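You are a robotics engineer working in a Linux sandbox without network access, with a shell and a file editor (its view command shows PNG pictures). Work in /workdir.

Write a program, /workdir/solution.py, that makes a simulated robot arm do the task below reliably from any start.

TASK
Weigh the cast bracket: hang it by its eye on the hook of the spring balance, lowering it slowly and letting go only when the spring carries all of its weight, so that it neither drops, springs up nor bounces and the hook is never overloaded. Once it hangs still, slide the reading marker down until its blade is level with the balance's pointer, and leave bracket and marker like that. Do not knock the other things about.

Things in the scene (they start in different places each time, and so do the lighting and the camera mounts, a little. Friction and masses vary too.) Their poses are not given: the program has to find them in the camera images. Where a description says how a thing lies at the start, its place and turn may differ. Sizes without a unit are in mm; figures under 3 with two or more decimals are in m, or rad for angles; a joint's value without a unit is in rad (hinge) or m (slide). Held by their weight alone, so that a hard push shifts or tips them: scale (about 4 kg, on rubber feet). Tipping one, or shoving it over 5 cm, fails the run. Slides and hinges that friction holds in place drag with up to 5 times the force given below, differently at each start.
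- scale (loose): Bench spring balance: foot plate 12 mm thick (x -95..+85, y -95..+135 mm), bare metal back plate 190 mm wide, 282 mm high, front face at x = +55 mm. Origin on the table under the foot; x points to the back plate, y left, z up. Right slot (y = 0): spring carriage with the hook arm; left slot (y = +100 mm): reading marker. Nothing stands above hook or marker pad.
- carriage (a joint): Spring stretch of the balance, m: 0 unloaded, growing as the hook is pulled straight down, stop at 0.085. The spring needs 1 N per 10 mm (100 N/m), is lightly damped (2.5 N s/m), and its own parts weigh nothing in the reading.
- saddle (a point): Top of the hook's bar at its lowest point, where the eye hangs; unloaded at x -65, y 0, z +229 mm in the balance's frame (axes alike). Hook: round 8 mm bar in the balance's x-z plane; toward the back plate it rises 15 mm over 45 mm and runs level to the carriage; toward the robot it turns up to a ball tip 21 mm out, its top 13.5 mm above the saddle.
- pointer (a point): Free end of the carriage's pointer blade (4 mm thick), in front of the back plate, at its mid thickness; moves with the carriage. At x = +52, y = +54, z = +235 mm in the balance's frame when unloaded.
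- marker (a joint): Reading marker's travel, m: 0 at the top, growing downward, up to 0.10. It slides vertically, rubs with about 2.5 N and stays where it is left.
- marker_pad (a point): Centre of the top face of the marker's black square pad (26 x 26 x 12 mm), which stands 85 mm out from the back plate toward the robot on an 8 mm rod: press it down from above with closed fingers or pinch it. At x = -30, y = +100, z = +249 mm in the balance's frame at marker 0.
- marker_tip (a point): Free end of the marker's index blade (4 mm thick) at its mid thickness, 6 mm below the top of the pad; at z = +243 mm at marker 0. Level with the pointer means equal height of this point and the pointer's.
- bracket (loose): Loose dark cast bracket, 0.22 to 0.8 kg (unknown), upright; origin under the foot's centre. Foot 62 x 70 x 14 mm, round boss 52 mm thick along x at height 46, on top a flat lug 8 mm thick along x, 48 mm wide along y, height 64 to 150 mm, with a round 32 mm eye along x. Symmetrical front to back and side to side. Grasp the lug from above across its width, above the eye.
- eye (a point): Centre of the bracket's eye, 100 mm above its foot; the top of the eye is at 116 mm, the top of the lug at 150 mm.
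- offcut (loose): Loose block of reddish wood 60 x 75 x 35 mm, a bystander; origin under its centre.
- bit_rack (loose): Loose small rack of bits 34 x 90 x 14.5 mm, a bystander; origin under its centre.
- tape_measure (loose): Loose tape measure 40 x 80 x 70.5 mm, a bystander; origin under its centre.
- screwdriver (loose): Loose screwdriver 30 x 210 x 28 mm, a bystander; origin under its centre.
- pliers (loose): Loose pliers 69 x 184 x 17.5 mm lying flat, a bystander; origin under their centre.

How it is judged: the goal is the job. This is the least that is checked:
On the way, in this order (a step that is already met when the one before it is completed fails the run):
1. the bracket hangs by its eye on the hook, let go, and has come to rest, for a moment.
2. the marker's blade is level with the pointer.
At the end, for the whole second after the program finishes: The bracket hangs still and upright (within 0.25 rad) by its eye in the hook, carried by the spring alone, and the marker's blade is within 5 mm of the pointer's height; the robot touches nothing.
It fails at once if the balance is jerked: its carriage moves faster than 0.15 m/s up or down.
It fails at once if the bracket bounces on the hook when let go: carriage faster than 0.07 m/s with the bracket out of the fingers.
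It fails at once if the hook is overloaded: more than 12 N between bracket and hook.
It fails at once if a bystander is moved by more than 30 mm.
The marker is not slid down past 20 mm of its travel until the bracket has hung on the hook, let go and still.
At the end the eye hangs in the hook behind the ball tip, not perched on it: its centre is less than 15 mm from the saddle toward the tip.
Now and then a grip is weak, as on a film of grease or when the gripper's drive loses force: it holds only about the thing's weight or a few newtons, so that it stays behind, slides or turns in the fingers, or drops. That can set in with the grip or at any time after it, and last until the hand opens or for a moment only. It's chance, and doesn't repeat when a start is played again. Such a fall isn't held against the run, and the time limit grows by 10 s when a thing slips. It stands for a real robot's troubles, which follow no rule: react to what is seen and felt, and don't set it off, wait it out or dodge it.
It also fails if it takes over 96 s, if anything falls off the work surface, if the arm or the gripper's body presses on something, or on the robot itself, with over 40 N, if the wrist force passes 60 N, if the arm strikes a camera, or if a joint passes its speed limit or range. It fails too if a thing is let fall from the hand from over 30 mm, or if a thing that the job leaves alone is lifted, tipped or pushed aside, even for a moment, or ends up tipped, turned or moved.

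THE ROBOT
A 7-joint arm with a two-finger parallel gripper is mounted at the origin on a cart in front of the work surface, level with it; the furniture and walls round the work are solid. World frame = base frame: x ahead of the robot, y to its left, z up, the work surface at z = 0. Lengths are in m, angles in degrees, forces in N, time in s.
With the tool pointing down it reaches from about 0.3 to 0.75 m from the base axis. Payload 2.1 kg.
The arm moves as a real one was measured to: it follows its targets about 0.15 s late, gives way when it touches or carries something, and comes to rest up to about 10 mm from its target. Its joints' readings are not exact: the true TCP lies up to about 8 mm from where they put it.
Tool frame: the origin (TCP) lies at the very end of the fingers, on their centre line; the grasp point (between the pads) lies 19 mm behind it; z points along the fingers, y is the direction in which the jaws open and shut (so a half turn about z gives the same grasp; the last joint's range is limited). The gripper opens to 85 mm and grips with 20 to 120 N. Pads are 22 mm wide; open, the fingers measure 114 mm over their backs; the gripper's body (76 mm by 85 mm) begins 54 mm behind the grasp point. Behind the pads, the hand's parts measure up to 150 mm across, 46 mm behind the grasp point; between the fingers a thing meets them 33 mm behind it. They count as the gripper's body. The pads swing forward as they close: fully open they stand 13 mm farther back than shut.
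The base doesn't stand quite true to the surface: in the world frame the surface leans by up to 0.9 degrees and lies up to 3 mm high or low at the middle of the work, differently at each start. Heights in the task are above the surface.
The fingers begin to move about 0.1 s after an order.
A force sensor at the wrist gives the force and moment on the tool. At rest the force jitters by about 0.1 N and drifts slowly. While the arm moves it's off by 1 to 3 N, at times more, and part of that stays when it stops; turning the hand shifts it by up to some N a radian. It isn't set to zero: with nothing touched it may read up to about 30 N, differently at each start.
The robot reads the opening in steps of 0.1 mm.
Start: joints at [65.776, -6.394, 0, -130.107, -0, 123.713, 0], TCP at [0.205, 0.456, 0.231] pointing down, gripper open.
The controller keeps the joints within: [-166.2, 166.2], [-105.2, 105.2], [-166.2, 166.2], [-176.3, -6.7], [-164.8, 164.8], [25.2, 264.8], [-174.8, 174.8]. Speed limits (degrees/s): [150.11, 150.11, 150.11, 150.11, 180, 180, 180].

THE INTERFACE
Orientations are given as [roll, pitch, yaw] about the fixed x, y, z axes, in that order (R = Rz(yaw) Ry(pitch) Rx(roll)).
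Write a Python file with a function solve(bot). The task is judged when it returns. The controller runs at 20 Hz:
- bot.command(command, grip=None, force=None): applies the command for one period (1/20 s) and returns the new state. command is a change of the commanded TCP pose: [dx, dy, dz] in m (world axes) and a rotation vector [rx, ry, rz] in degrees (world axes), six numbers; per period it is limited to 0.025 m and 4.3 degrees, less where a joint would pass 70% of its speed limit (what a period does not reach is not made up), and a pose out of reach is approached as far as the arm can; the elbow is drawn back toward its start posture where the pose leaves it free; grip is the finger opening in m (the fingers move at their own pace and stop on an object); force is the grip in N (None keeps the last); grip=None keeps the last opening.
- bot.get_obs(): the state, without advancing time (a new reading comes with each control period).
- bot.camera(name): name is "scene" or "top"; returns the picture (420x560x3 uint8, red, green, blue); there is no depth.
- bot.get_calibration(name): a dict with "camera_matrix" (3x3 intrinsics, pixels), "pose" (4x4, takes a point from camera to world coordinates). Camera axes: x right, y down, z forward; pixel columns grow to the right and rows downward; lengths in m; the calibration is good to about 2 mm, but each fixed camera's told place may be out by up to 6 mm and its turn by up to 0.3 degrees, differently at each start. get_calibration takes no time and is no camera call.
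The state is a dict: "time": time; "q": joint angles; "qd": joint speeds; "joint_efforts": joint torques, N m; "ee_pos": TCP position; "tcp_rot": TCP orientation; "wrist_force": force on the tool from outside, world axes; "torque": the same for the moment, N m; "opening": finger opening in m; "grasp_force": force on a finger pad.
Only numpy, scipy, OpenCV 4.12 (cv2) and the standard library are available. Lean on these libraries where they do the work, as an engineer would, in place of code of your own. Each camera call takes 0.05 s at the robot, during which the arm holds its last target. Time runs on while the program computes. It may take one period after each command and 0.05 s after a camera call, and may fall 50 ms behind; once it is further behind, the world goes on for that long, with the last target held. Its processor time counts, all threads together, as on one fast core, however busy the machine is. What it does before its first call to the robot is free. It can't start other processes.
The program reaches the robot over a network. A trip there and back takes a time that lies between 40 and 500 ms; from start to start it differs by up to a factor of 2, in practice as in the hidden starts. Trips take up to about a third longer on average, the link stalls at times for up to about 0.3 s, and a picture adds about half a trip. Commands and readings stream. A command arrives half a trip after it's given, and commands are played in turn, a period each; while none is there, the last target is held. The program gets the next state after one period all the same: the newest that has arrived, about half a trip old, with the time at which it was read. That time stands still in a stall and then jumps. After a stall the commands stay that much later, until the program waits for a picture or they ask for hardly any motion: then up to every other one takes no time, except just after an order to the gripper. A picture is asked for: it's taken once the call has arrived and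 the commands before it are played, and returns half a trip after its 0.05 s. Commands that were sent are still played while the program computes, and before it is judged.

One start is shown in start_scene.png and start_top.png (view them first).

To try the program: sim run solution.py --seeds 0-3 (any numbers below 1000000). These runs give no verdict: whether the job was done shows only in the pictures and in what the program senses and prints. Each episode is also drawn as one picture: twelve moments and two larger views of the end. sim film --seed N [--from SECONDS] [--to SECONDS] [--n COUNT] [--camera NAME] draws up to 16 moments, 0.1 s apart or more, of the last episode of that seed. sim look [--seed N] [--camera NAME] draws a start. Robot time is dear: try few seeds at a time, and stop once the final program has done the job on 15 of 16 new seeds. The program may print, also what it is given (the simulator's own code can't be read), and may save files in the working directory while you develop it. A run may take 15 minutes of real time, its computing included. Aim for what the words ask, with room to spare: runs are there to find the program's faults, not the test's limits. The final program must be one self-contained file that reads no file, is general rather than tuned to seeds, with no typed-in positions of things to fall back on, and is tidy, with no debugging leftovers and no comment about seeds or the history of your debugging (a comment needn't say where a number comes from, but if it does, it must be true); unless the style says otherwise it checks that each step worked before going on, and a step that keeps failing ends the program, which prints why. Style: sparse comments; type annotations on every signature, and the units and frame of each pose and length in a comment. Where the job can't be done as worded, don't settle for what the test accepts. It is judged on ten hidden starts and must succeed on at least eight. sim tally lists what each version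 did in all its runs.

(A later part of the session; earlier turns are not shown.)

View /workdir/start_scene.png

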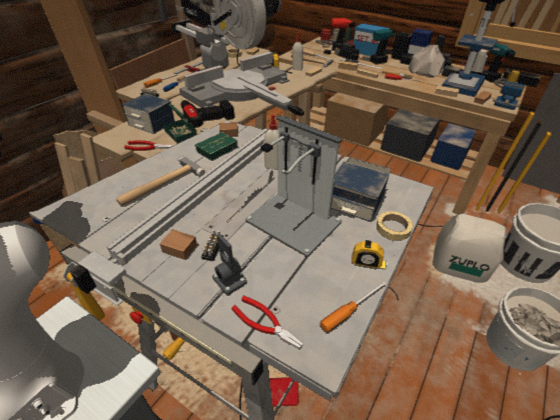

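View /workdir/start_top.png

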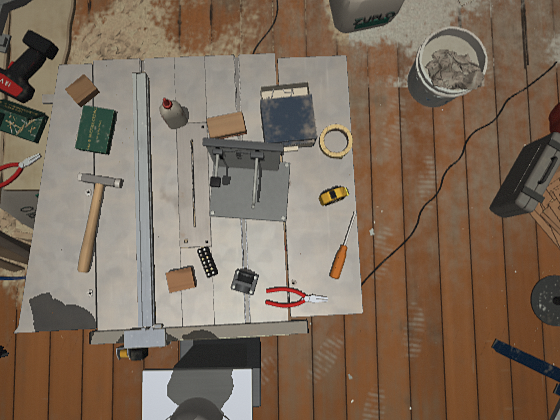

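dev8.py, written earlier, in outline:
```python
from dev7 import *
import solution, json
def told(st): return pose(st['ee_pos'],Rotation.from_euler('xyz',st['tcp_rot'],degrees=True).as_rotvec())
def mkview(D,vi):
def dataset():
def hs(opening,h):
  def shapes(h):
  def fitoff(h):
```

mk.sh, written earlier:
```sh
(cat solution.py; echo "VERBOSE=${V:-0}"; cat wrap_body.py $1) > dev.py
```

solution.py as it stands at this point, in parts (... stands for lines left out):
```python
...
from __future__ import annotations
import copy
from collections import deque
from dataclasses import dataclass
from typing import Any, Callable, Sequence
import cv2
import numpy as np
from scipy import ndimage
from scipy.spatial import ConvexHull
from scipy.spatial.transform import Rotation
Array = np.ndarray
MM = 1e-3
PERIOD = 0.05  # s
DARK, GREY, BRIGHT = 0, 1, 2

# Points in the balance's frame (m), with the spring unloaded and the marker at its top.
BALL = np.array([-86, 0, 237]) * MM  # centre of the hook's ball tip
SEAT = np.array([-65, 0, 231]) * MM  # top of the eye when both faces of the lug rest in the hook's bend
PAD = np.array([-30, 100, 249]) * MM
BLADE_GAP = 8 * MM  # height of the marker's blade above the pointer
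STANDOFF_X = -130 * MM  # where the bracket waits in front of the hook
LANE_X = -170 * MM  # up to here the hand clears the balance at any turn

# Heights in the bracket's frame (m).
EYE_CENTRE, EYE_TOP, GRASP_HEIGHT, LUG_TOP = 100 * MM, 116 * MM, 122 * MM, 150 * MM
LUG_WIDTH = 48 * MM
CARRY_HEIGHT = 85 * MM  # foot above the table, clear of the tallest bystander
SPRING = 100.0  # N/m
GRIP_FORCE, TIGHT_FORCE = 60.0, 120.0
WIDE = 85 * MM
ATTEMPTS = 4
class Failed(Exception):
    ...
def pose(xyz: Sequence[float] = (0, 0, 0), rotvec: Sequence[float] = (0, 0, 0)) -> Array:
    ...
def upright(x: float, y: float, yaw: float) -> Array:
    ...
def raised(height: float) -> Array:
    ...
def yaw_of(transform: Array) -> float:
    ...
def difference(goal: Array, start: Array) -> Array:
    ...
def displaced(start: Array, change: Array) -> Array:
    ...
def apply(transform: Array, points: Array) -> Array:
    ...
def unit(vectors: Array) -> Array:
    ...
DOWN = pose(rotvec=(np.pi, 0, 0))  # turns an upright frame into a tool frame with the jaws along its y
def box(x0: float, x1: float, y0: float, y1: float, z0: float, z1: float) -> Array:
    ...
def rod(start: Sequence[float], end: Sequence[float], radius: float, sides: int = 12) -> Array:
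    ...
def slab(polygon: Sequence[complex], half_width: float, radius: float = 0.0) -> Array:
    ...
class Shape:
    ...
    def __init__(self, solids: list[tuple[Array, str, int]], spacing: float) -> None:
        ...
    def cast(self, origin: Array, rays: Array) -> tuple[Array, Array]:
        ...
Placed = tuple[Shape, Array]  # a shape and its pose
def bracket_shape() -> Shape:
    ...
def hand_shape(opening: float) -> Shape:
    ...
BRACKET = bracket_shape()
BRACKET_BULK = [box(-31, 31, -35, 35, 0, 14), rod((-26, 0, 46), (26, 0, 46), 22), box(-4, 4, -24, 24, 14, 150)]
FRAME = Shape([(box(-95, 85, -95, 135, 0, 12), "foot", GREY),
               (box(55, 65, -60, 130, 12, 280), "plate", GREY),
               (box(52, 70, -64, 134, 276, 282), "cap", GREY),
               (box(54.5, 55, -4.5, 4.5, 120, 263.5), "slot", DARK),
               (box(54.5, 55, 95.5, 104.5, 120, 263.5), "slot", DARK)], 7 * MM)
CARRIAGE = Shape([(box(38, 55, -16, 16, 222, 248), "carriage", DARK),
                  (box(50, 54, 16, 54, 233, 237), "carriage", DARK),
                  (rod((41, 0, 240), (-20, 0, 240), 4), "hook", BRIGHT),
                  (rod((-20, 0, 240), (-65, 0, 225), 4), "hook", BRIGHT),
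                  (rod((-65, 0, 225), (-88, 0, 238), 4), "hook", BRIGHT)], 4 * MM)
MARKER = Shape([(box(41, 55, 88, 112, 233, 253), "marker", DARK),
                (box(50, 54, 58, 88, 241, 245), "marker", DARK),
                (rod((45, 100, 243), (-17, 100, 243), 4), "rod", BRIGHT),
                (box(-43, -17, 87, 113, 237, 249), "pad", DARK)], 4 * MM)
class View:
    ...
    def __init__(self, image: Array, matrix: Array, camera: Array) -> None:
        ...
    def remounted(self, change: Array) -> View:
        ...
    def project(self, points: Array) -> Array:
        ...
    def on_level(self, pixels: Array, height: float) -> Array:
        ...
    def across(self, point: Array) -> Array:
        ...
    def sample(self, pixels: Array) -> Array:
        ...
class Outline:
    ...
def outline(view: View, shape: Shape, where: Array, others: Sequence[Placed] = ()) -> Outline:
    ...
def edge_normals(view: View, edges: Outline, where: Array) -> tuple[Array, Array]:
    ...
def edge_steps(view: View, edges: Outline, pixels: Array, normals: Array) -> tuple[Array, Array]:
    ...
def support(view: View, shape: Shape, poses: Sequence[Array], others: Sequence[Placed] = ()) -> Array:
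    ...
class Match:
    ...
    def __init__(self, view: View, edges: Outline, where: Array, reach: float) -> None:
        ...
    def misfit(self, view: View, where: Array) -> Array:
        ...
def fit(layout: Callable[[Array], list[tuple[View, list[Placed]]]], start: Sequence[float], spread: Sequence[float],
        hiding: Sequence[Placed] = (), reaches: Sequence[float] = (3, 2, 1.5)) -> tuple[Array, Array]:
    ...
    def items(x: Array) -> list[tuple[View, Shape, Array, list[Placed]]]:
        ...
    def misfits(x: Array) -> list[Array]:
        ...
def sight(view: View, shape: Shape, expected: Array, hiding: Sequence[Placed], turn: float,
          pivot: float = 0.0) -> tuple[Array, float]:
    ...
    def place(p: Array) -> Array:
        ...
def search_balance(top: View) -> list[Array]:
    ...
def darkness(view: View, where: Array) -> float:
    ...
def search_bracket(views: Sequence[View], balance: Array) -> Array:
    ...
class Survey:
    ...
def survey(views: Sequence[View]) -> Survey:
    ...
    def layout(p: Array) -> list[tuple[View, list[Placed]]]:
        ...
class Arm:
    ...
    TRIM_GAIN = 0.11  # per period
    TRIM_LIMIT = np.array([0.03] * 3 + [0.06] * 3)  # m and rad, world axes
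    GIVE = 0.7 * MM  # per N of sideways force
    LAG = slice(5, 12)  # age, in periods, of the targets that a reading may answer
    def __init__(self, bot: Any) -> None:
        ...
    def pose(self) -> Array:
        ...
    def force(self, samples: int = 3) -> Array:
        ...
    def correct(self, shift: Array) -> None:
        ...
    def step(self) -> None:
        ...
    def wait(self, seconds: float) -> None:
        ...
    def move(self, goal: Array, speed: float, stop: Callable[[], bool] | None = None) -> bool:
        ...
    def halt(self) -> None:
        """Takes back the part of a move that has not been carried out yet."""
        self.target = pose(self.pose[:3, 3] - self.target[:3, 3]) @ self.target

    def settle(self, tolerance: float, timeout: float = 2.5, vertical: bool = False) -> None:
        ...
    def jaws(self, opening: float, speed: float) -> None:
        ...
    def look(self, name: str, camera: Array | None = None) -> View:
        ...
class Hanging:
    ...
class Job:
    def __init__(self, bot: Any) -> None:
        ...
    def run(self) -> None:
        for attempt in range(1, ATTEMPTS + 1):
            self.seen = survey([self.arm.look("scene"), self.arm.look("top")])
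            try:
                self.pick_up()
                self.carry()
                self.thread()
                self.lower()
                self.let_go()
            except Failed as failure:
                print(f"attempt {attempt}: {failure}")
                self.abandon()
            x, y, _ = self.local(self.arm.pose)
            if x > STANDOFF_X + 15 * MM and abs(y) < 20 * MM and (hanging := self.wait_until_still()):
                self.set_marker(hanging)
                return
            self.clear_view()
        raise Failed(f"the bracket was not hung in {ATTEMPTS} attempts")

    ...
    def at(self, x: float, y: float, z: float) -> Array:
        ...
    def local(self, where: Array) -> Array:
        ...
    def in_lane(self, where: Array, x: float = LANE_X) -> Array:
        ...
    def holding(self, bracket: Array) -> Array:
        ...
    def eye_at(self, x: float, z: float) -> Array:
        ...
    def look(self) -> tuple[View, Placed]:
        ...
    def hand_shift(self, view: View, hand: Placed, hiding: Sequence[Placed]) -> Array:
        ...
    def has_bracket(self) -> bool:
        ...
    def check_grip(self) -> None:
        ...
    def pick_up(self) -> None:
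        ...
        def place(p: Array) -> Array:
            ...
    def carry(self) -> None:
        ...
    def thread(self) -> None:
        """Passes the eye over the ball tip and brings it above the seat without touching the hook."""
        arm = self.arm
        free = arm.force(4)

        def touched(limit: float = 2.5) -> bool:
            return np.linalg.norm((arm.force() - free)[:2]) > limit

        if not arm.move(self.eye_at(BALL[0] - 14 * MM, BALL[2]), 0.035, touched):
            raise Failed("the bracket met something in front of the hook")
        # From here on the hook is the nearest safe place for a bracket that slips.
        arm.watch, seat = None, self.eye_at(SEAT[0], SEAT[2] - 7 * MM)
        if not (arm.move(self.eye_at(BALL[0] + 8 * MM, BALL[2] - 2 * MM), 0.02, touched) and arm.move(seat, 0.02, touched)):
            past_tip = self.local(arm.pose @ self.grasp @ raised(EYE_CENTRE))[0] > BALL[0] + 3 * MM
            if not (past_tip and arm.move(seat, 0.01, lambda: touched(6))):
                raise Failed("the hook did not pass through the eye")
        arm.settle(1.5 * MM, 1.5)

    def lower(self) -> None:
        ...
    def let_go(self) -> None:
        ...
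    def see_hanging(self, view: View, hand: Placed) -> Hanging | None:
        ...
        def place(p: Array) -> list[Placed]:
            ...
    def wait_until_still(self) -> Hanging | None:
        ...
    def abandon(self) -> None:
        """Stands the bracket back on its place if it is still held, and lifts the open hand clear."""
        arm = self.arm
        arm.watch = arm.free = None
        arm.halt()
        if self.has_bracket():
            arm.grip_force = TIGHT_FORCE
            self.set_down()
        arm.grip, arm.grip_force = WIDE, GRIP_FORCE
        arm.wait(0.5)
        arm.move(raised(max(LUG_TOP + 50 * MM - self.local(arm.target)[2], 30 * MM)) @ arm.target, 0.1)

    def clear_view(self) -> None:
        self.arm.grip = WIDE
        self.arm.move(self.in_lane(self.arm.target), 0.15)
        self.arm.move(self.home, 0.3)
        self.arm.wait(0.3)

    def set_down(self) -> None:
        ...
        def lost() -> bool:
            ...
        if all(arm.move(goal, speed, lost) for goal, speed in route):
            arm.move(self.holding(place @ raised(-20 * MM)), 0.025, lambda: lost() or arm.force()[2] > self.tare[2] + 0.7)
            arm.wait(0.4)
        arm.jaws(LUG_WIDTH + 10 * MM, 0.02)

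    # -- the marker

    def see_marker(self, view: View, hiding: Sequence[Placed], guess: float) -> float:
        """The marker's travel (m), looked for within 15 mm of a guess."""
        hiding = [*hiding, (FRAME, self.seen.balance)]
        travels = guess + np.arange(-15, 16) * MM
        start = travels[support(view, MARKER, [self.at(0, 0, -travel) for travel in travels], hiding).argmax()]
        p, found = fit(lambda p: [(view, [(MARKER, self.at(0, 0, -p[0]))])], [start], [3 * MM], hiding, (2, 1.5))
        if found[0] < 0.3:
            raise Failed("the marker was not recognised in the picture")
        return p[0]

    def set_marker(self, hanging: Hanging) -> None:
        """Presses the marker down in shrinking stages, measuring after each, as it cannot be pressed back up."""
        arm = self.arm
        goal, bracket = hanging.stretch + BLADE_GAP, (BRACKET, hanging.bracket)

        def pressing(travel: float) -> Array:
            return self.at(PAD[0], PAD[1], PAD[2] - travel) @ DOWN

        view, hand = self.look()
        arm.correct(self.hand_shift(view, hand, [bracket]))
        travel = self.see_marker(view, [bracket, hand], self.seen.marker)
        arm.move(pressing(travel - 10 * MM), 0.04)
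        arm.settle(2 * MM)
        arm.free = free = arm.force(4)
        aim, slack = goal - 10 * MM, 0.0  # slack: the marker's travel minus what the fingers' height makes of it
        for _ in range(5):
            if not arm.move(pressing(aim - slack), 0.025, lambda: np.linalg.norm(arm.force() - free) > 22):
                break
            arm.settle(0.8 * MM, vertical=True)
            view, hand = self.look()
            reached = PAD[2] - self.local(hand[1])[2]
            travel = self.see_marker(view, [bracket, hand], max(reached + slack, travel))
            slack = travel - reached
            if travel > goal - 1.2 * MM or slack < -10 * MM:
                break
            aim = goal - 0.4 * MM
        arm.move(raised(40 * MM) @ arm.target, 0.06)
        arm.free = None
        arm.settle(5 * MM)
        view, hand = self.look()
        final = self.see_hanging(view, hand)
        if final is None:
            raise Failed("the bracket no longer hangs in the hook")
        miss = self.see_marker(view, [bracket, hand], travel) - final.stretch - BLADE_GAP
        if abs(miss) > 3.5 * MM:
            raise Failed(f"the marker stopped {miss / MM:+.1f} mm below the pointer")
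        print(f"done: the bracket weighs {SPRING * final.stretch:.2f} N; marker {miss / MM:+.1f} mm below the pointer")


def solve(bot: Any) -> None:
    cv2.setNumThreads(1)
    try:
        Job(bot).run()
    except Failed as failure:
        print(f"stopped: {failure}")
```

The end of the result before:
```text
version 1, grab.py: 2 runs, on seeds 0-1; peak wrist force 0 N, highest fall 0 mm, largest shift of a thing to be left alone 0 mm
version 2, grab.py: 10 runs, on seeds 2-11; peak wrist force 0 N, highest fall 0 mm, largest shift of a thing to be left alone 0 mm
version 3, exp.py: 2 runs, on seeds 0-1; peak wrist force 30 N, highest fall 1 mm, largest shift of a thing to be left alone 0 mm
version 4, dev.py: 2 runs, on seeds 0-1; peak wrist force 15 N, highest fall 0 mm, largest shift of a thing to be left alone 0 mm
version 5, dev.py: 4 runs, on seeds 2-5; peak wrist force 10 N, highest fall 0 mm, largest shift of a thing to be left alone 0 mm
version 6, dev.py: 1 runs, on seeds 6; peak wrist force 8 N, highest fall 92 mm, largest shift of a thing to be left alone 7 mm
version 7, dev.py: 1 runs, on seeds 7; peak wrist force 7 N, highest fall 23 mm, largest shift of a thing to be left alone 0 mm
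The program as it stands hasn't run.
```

```bash
cd /workdir; python3 - <<'E'
s=open('solution.py').read()
def rep(a,b,n=1):
    global s
    assert s.count(a)==n,(s.count(a),a); s=s.replace(a,b)
rep("STANDOFF_X = -130 * MM  # where the bracket waits in front of the hook","STANDOFF_X = -148 * MM  # where the bracket waits in front of the hook, with its foot clear of the foot plate")
rep("x > STANDOFF_X + 15 * MM and","x > BALL[0] - 25 * MM and")
rep('''        """Takes back the part of a move that has not been carried out yet."""
        self.target = pose(self.pose[:3, 3] - self.target[:3, 3]) @ self.target''','''        """Takes back up to 15 mm of a move that have not been carried out yet."""
        back = self.pose[:3, 3] - self.target[:3, 3]
        self.target = pose(back / max(1, np.linalg.norm(back) / (15 * MM))) @ self.target''')
rep("        arm.watch = arm.free = None\n        arm.halt()\n","        arm.watch = arm.free = None\n")
rep("self.arm.move(self.home, 0.3)","self.arm.move(self.home, 0.25)")
rep("BALL[2]), 0.035, touched)","BALL[2]), 0.04, touched)")
a=s.index("    def see_marker"); b=s.index("def solve")
s=s[:a]+'''    def see_marker(self, view: View, hiding: Sequence[Placed], guess: float) -> float:
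        """The marker's travel (m), looked for within 15 mm of a guess (m)."""
        hiding = [*hiding, (FRAME, self.seen.balance)]
        travels = guess + np.arange(-15, 16) * MM
        start = travels[support(view, MARKER, [self.at(0, 0, -travel) for travel in travels], hiding).argmax()]
        p, found = fit(lambda p: [(view, [(MARKER, self.at(0, 0, -p[0]))])], [start], [3 * MM], hiding, (2, 1.5))
        if found[0] < 0.25:
            raise Failed("the marker was not recognised in the picture")
        return p[0]

    def press_marker(self, goal: float, bracket: Placed) -> float:
        """Presses the marker down to a travel (m) in stages, measuring after each; returns the travel last seen."""
        arm = self.arm

        def pressing(travel: float) -> Array:
            return self.at(PAD[0], PAD[1], PAD[2] - travel) @ DOWN

        view, hand = self.look()
        arm.correct(self.hand_shift(view, hand, [bracket]))
        travel = self.see_marker(view, [bracket, hand], self.seen.marker)
        arm.move(pressing(travel - 10 * MM), 0.04)
        arm.settle(2 * MM)
        arm.free = free = arm.force(4)
        slack = 0.0  # the marker's travel minus the one that the fingers' height implies (m)
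        for short, speed in [(9 * MM, 0.025)] + [(0.7 * MM, 0.006)] * 4:
            if not arm.move(pressing(goal - short - slack), speed, lambda: np.linalg.norm(arm.force() - free) > 22):
                raise Failed("the marker is blocked")
            arm.settle(0.8 * MM, vertical=True)
            view, hand = self.look()
            implied = PAD[2] - self.local(hand[1])[2]
            travel = self.see_marker(view, [bracket, hand], max(implied + slack, travel))
            slack = travel - implied
            if slack < -10 * MM:
                raise Failed("the fingers missed the marker's pad")
            if travel > goal - 1.5 * MM:
                break
        return travel

    def set_marker(self, hanging: Hanging) -> None:
        """Brings the marker's blade level with the pointer and checks the result with the hand lifted off."""
        arm, bracket = self.arm, (BRACKET, hanging.bracket)
        try:
            travel = self.press_marker(hanging.stretch + BLADE_GAP, bracket)
        finally:
            arm.move(raised(45 * MM) @ arm.target, 0.06)
            arm.free = None
        arm.settle(6 * MM)
        view, hand = self.look()
        final = self.see_hanging(view, hand)
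        if final is None:
            raise Failed("the bracket no longer hangs in the hook")
        miss = self.see_marker(view, [bracket, hand], travel) - final.stretch - BLADE_GAP
        if abs(miss) > 3.5 * MM:
            raise Failed(f"the marker stopped {miss / MM:+.1f} mm below the pointer")
        print(f"done: the bracket weighs {SPRING * final.stretch:.2f} N; marker {miss / MM:+.1f} mm below the pointer")


'''+s[b:]
open('solution.py','w').write(s)
E
run(){ (echo "PHASE='$1';DELAY=$2;STEPS=$3;GAP=$4"; cat fault.py) > f_.py; sh mk.sh f_.py; sim run dev.py --seeds $5; }
run carry 2.6 8 0.0495 6; run carry 0.3 1 0.0486 8
```

```text
seed 6: ran (22.86 s, 2.46 s of it while the program computed)
  peaks (forces smoothed over 0.04 s; joint_speed as a share of its limit): {'wrist_N': 8.19, 'joint_speed': 0.23}
  printed:
    W 6.92 grasp [ -0.76  -1.69 121.8 ] [ 0.11  0.19 -0.33] err [-1.13  1.17  0.08]
    FAULT at 14.1 [-146.92   -0.98  258.8 ]
    attempt 1: the grip went weak
    stopped: no bracket standing on the table was found
    Q {'H': 0.6, 'B': 0.87} M [] hang [] n 0
    [(0.0, 'run'), (0.4, 'pick_up'), (11.4, 'carry'), (14.4, 'abandon'), (16.3, 'clear_view')] 20.4
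    data/r_4695944.pkl
seed 6 drawn, picture: /workdir/pics/film_23_6.png
1 run
seed 8: ran (20.46 s, 2.27 s of it while the program computed)
  peaks (forces smoothed over 0.04 s; joint_speed as a share of its limit): {'wrist_N': 9.27, 'joint_speed': 0.25}
  printed:
    W 6.89 grasp [ -0.77  -2.76 121.71] [ 0.33  0.15 -0.05] err [-0.13 -0.62 -0.77]
    FAULT at 11.9917 [-87.51 231.67 135.49]
    attempt 1: the grip went weak
    stopped: no bracket standing on the table was found
    Q {'H': 0.71, 'B': 0.95} M [] hang [] n 0
    [(0.0, 'run'), (0.6, 'pick_up'), (11.7, 'carry'), (12.4, 'abandon'), (14.3, 'clear_view')] 18.0833
    data/r_4524346.pkl
seed 8 drawn, picture: /workdir/pics/film_24_8.png
1 run
```

```bash
cd /workdir; python3 show.py data/r_4524346.pkl 9 20 >/dev/null; sim film --seed 6 --from 14.2 --to 15.4 --n 12; sim film --seed 8 --from 12.1 --to 13.6 --n 12; python3 -c "
from dev8 import *
R=[]
for f in ('4695944','4524346'):
  D=pickle.load(open('data/r_%s.pkl'%f,'rb'))
  R.append(np.hstack([mkview(D,-2).grey[150:330,160:370],mkview(D,-1).grey[150:330,130:340]]))
cv2.imwrite('v2.png',cv2.resize(np.vstack(R),None,fx=4,fy=4,interpolation=cv2.INTER_CUBIC).clip(0,255).astype(np.uint8))"; ls -t pics | head -3
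```

View /workdir/v2.png

View /workdir/v0.png

```text
picture: /workdir/pics/part_1_6.png
picture: /workdir/pics/part_2_8.png
part_2_8.png
part_1_6.png
film_24_8.png
```

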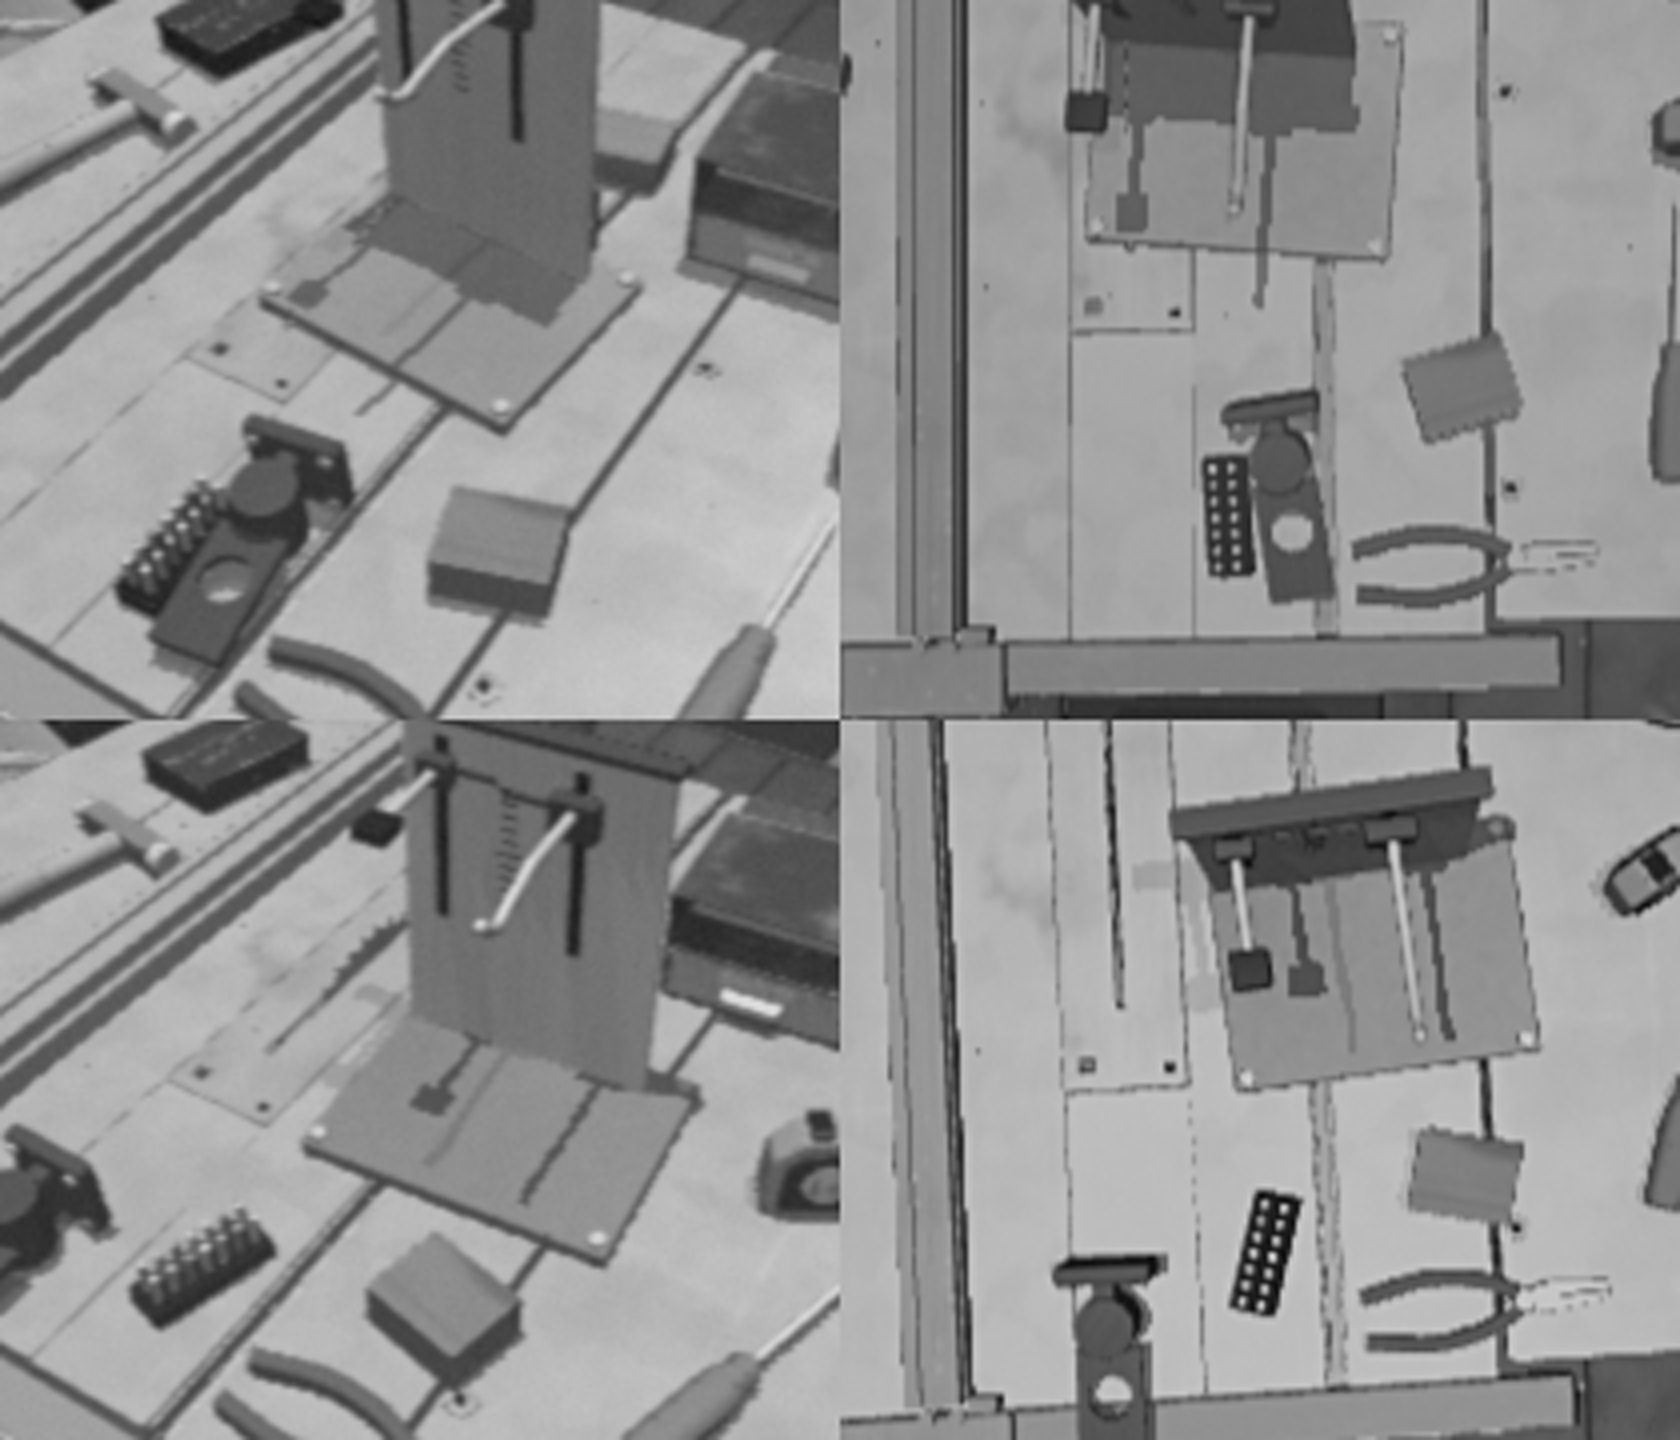

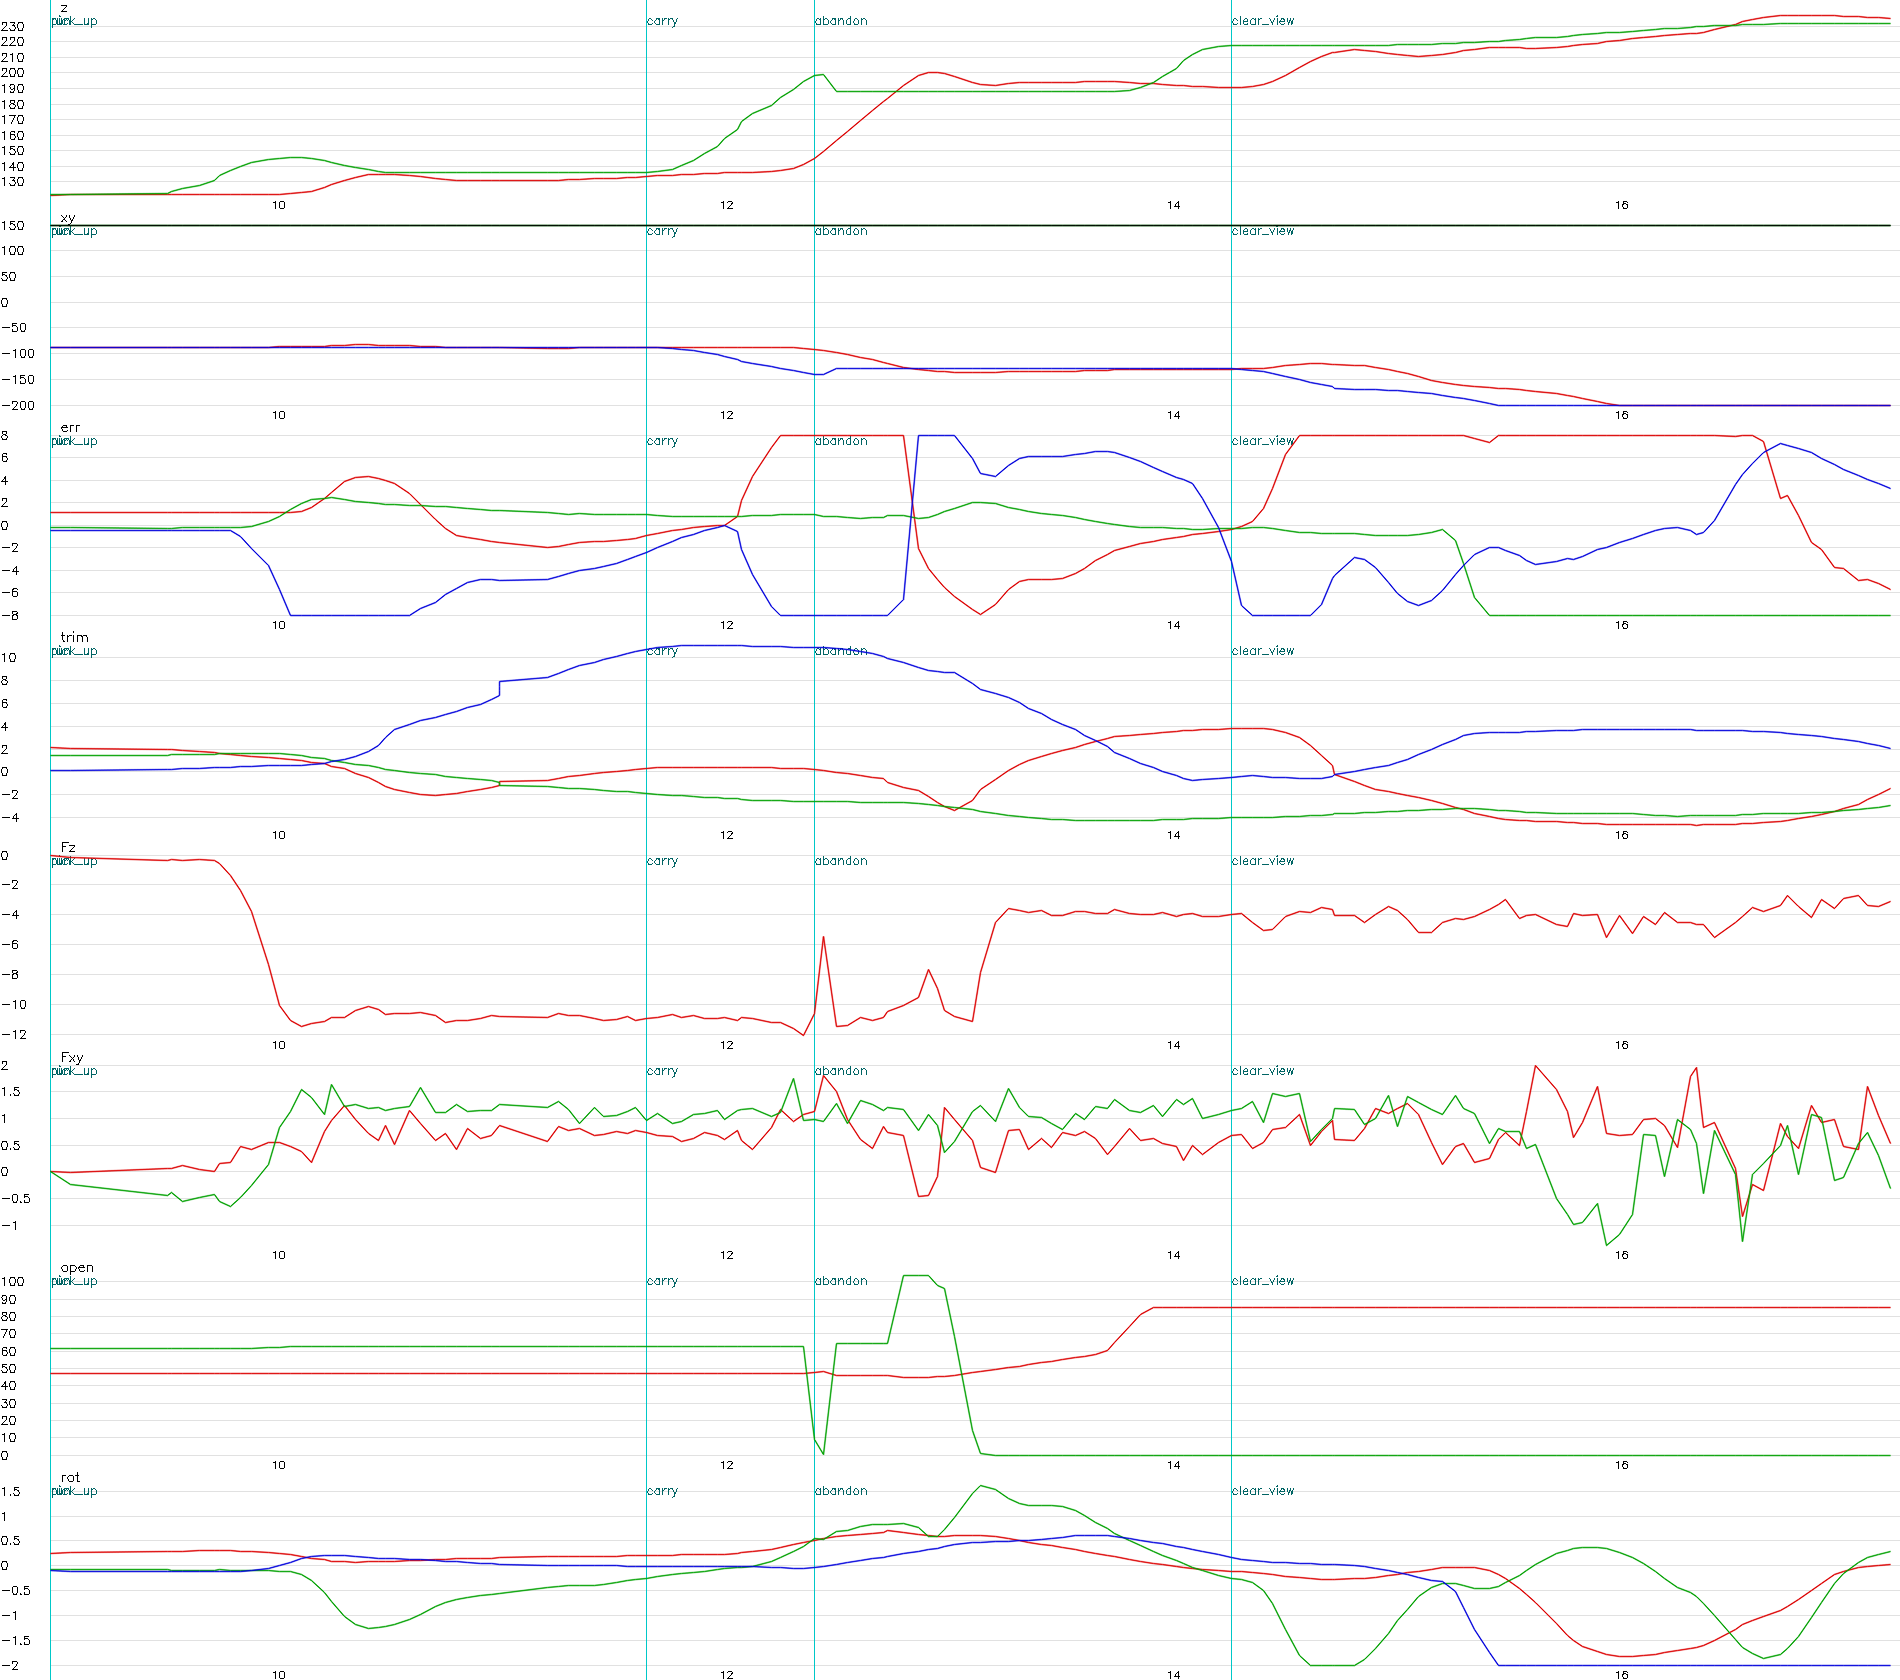

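```bash
cd /workdir; sim film --seed 6 --from 14.3 --to 14.8 --n 6;  sim film --seed 8 --from 13.0 --to 13.5 --n 6; python3 -c "
import cv2,glob,numpy as np,os
fs=sorted(glob.glob('pics/part_*'),key=os.path.getmtime)[-2:]
R=[]
for f in fs:
    im=cv2.imread(f); print(im.shape); H,W=im.shape[:2]
    nc=3 if abs(W/3/(H/2)-4/3)<.05 else 4; w=W//nc; h=H//2
    T=[im[r*h:(r+1)*h,c*w:(c+1)*w] for r in (0,1) for c in range(nc)][:6]
    R.append(np.hstack([cv2.resize(t[int(h*.3):int(h*.8),int(w*.25):int(w*.52)],(320,450),interpolation=cv2.INTER_CUBIC) for t in T]))
cv2.imwrite('v2.png',np.vstack(R))"
```

View /workdir/v2.png

```text
picture: /workdir/pics/part_3_6.png
picture: /workdir/pics/part_4_8.png
(600, 1200, 3)
(600, 1200, 3)
```

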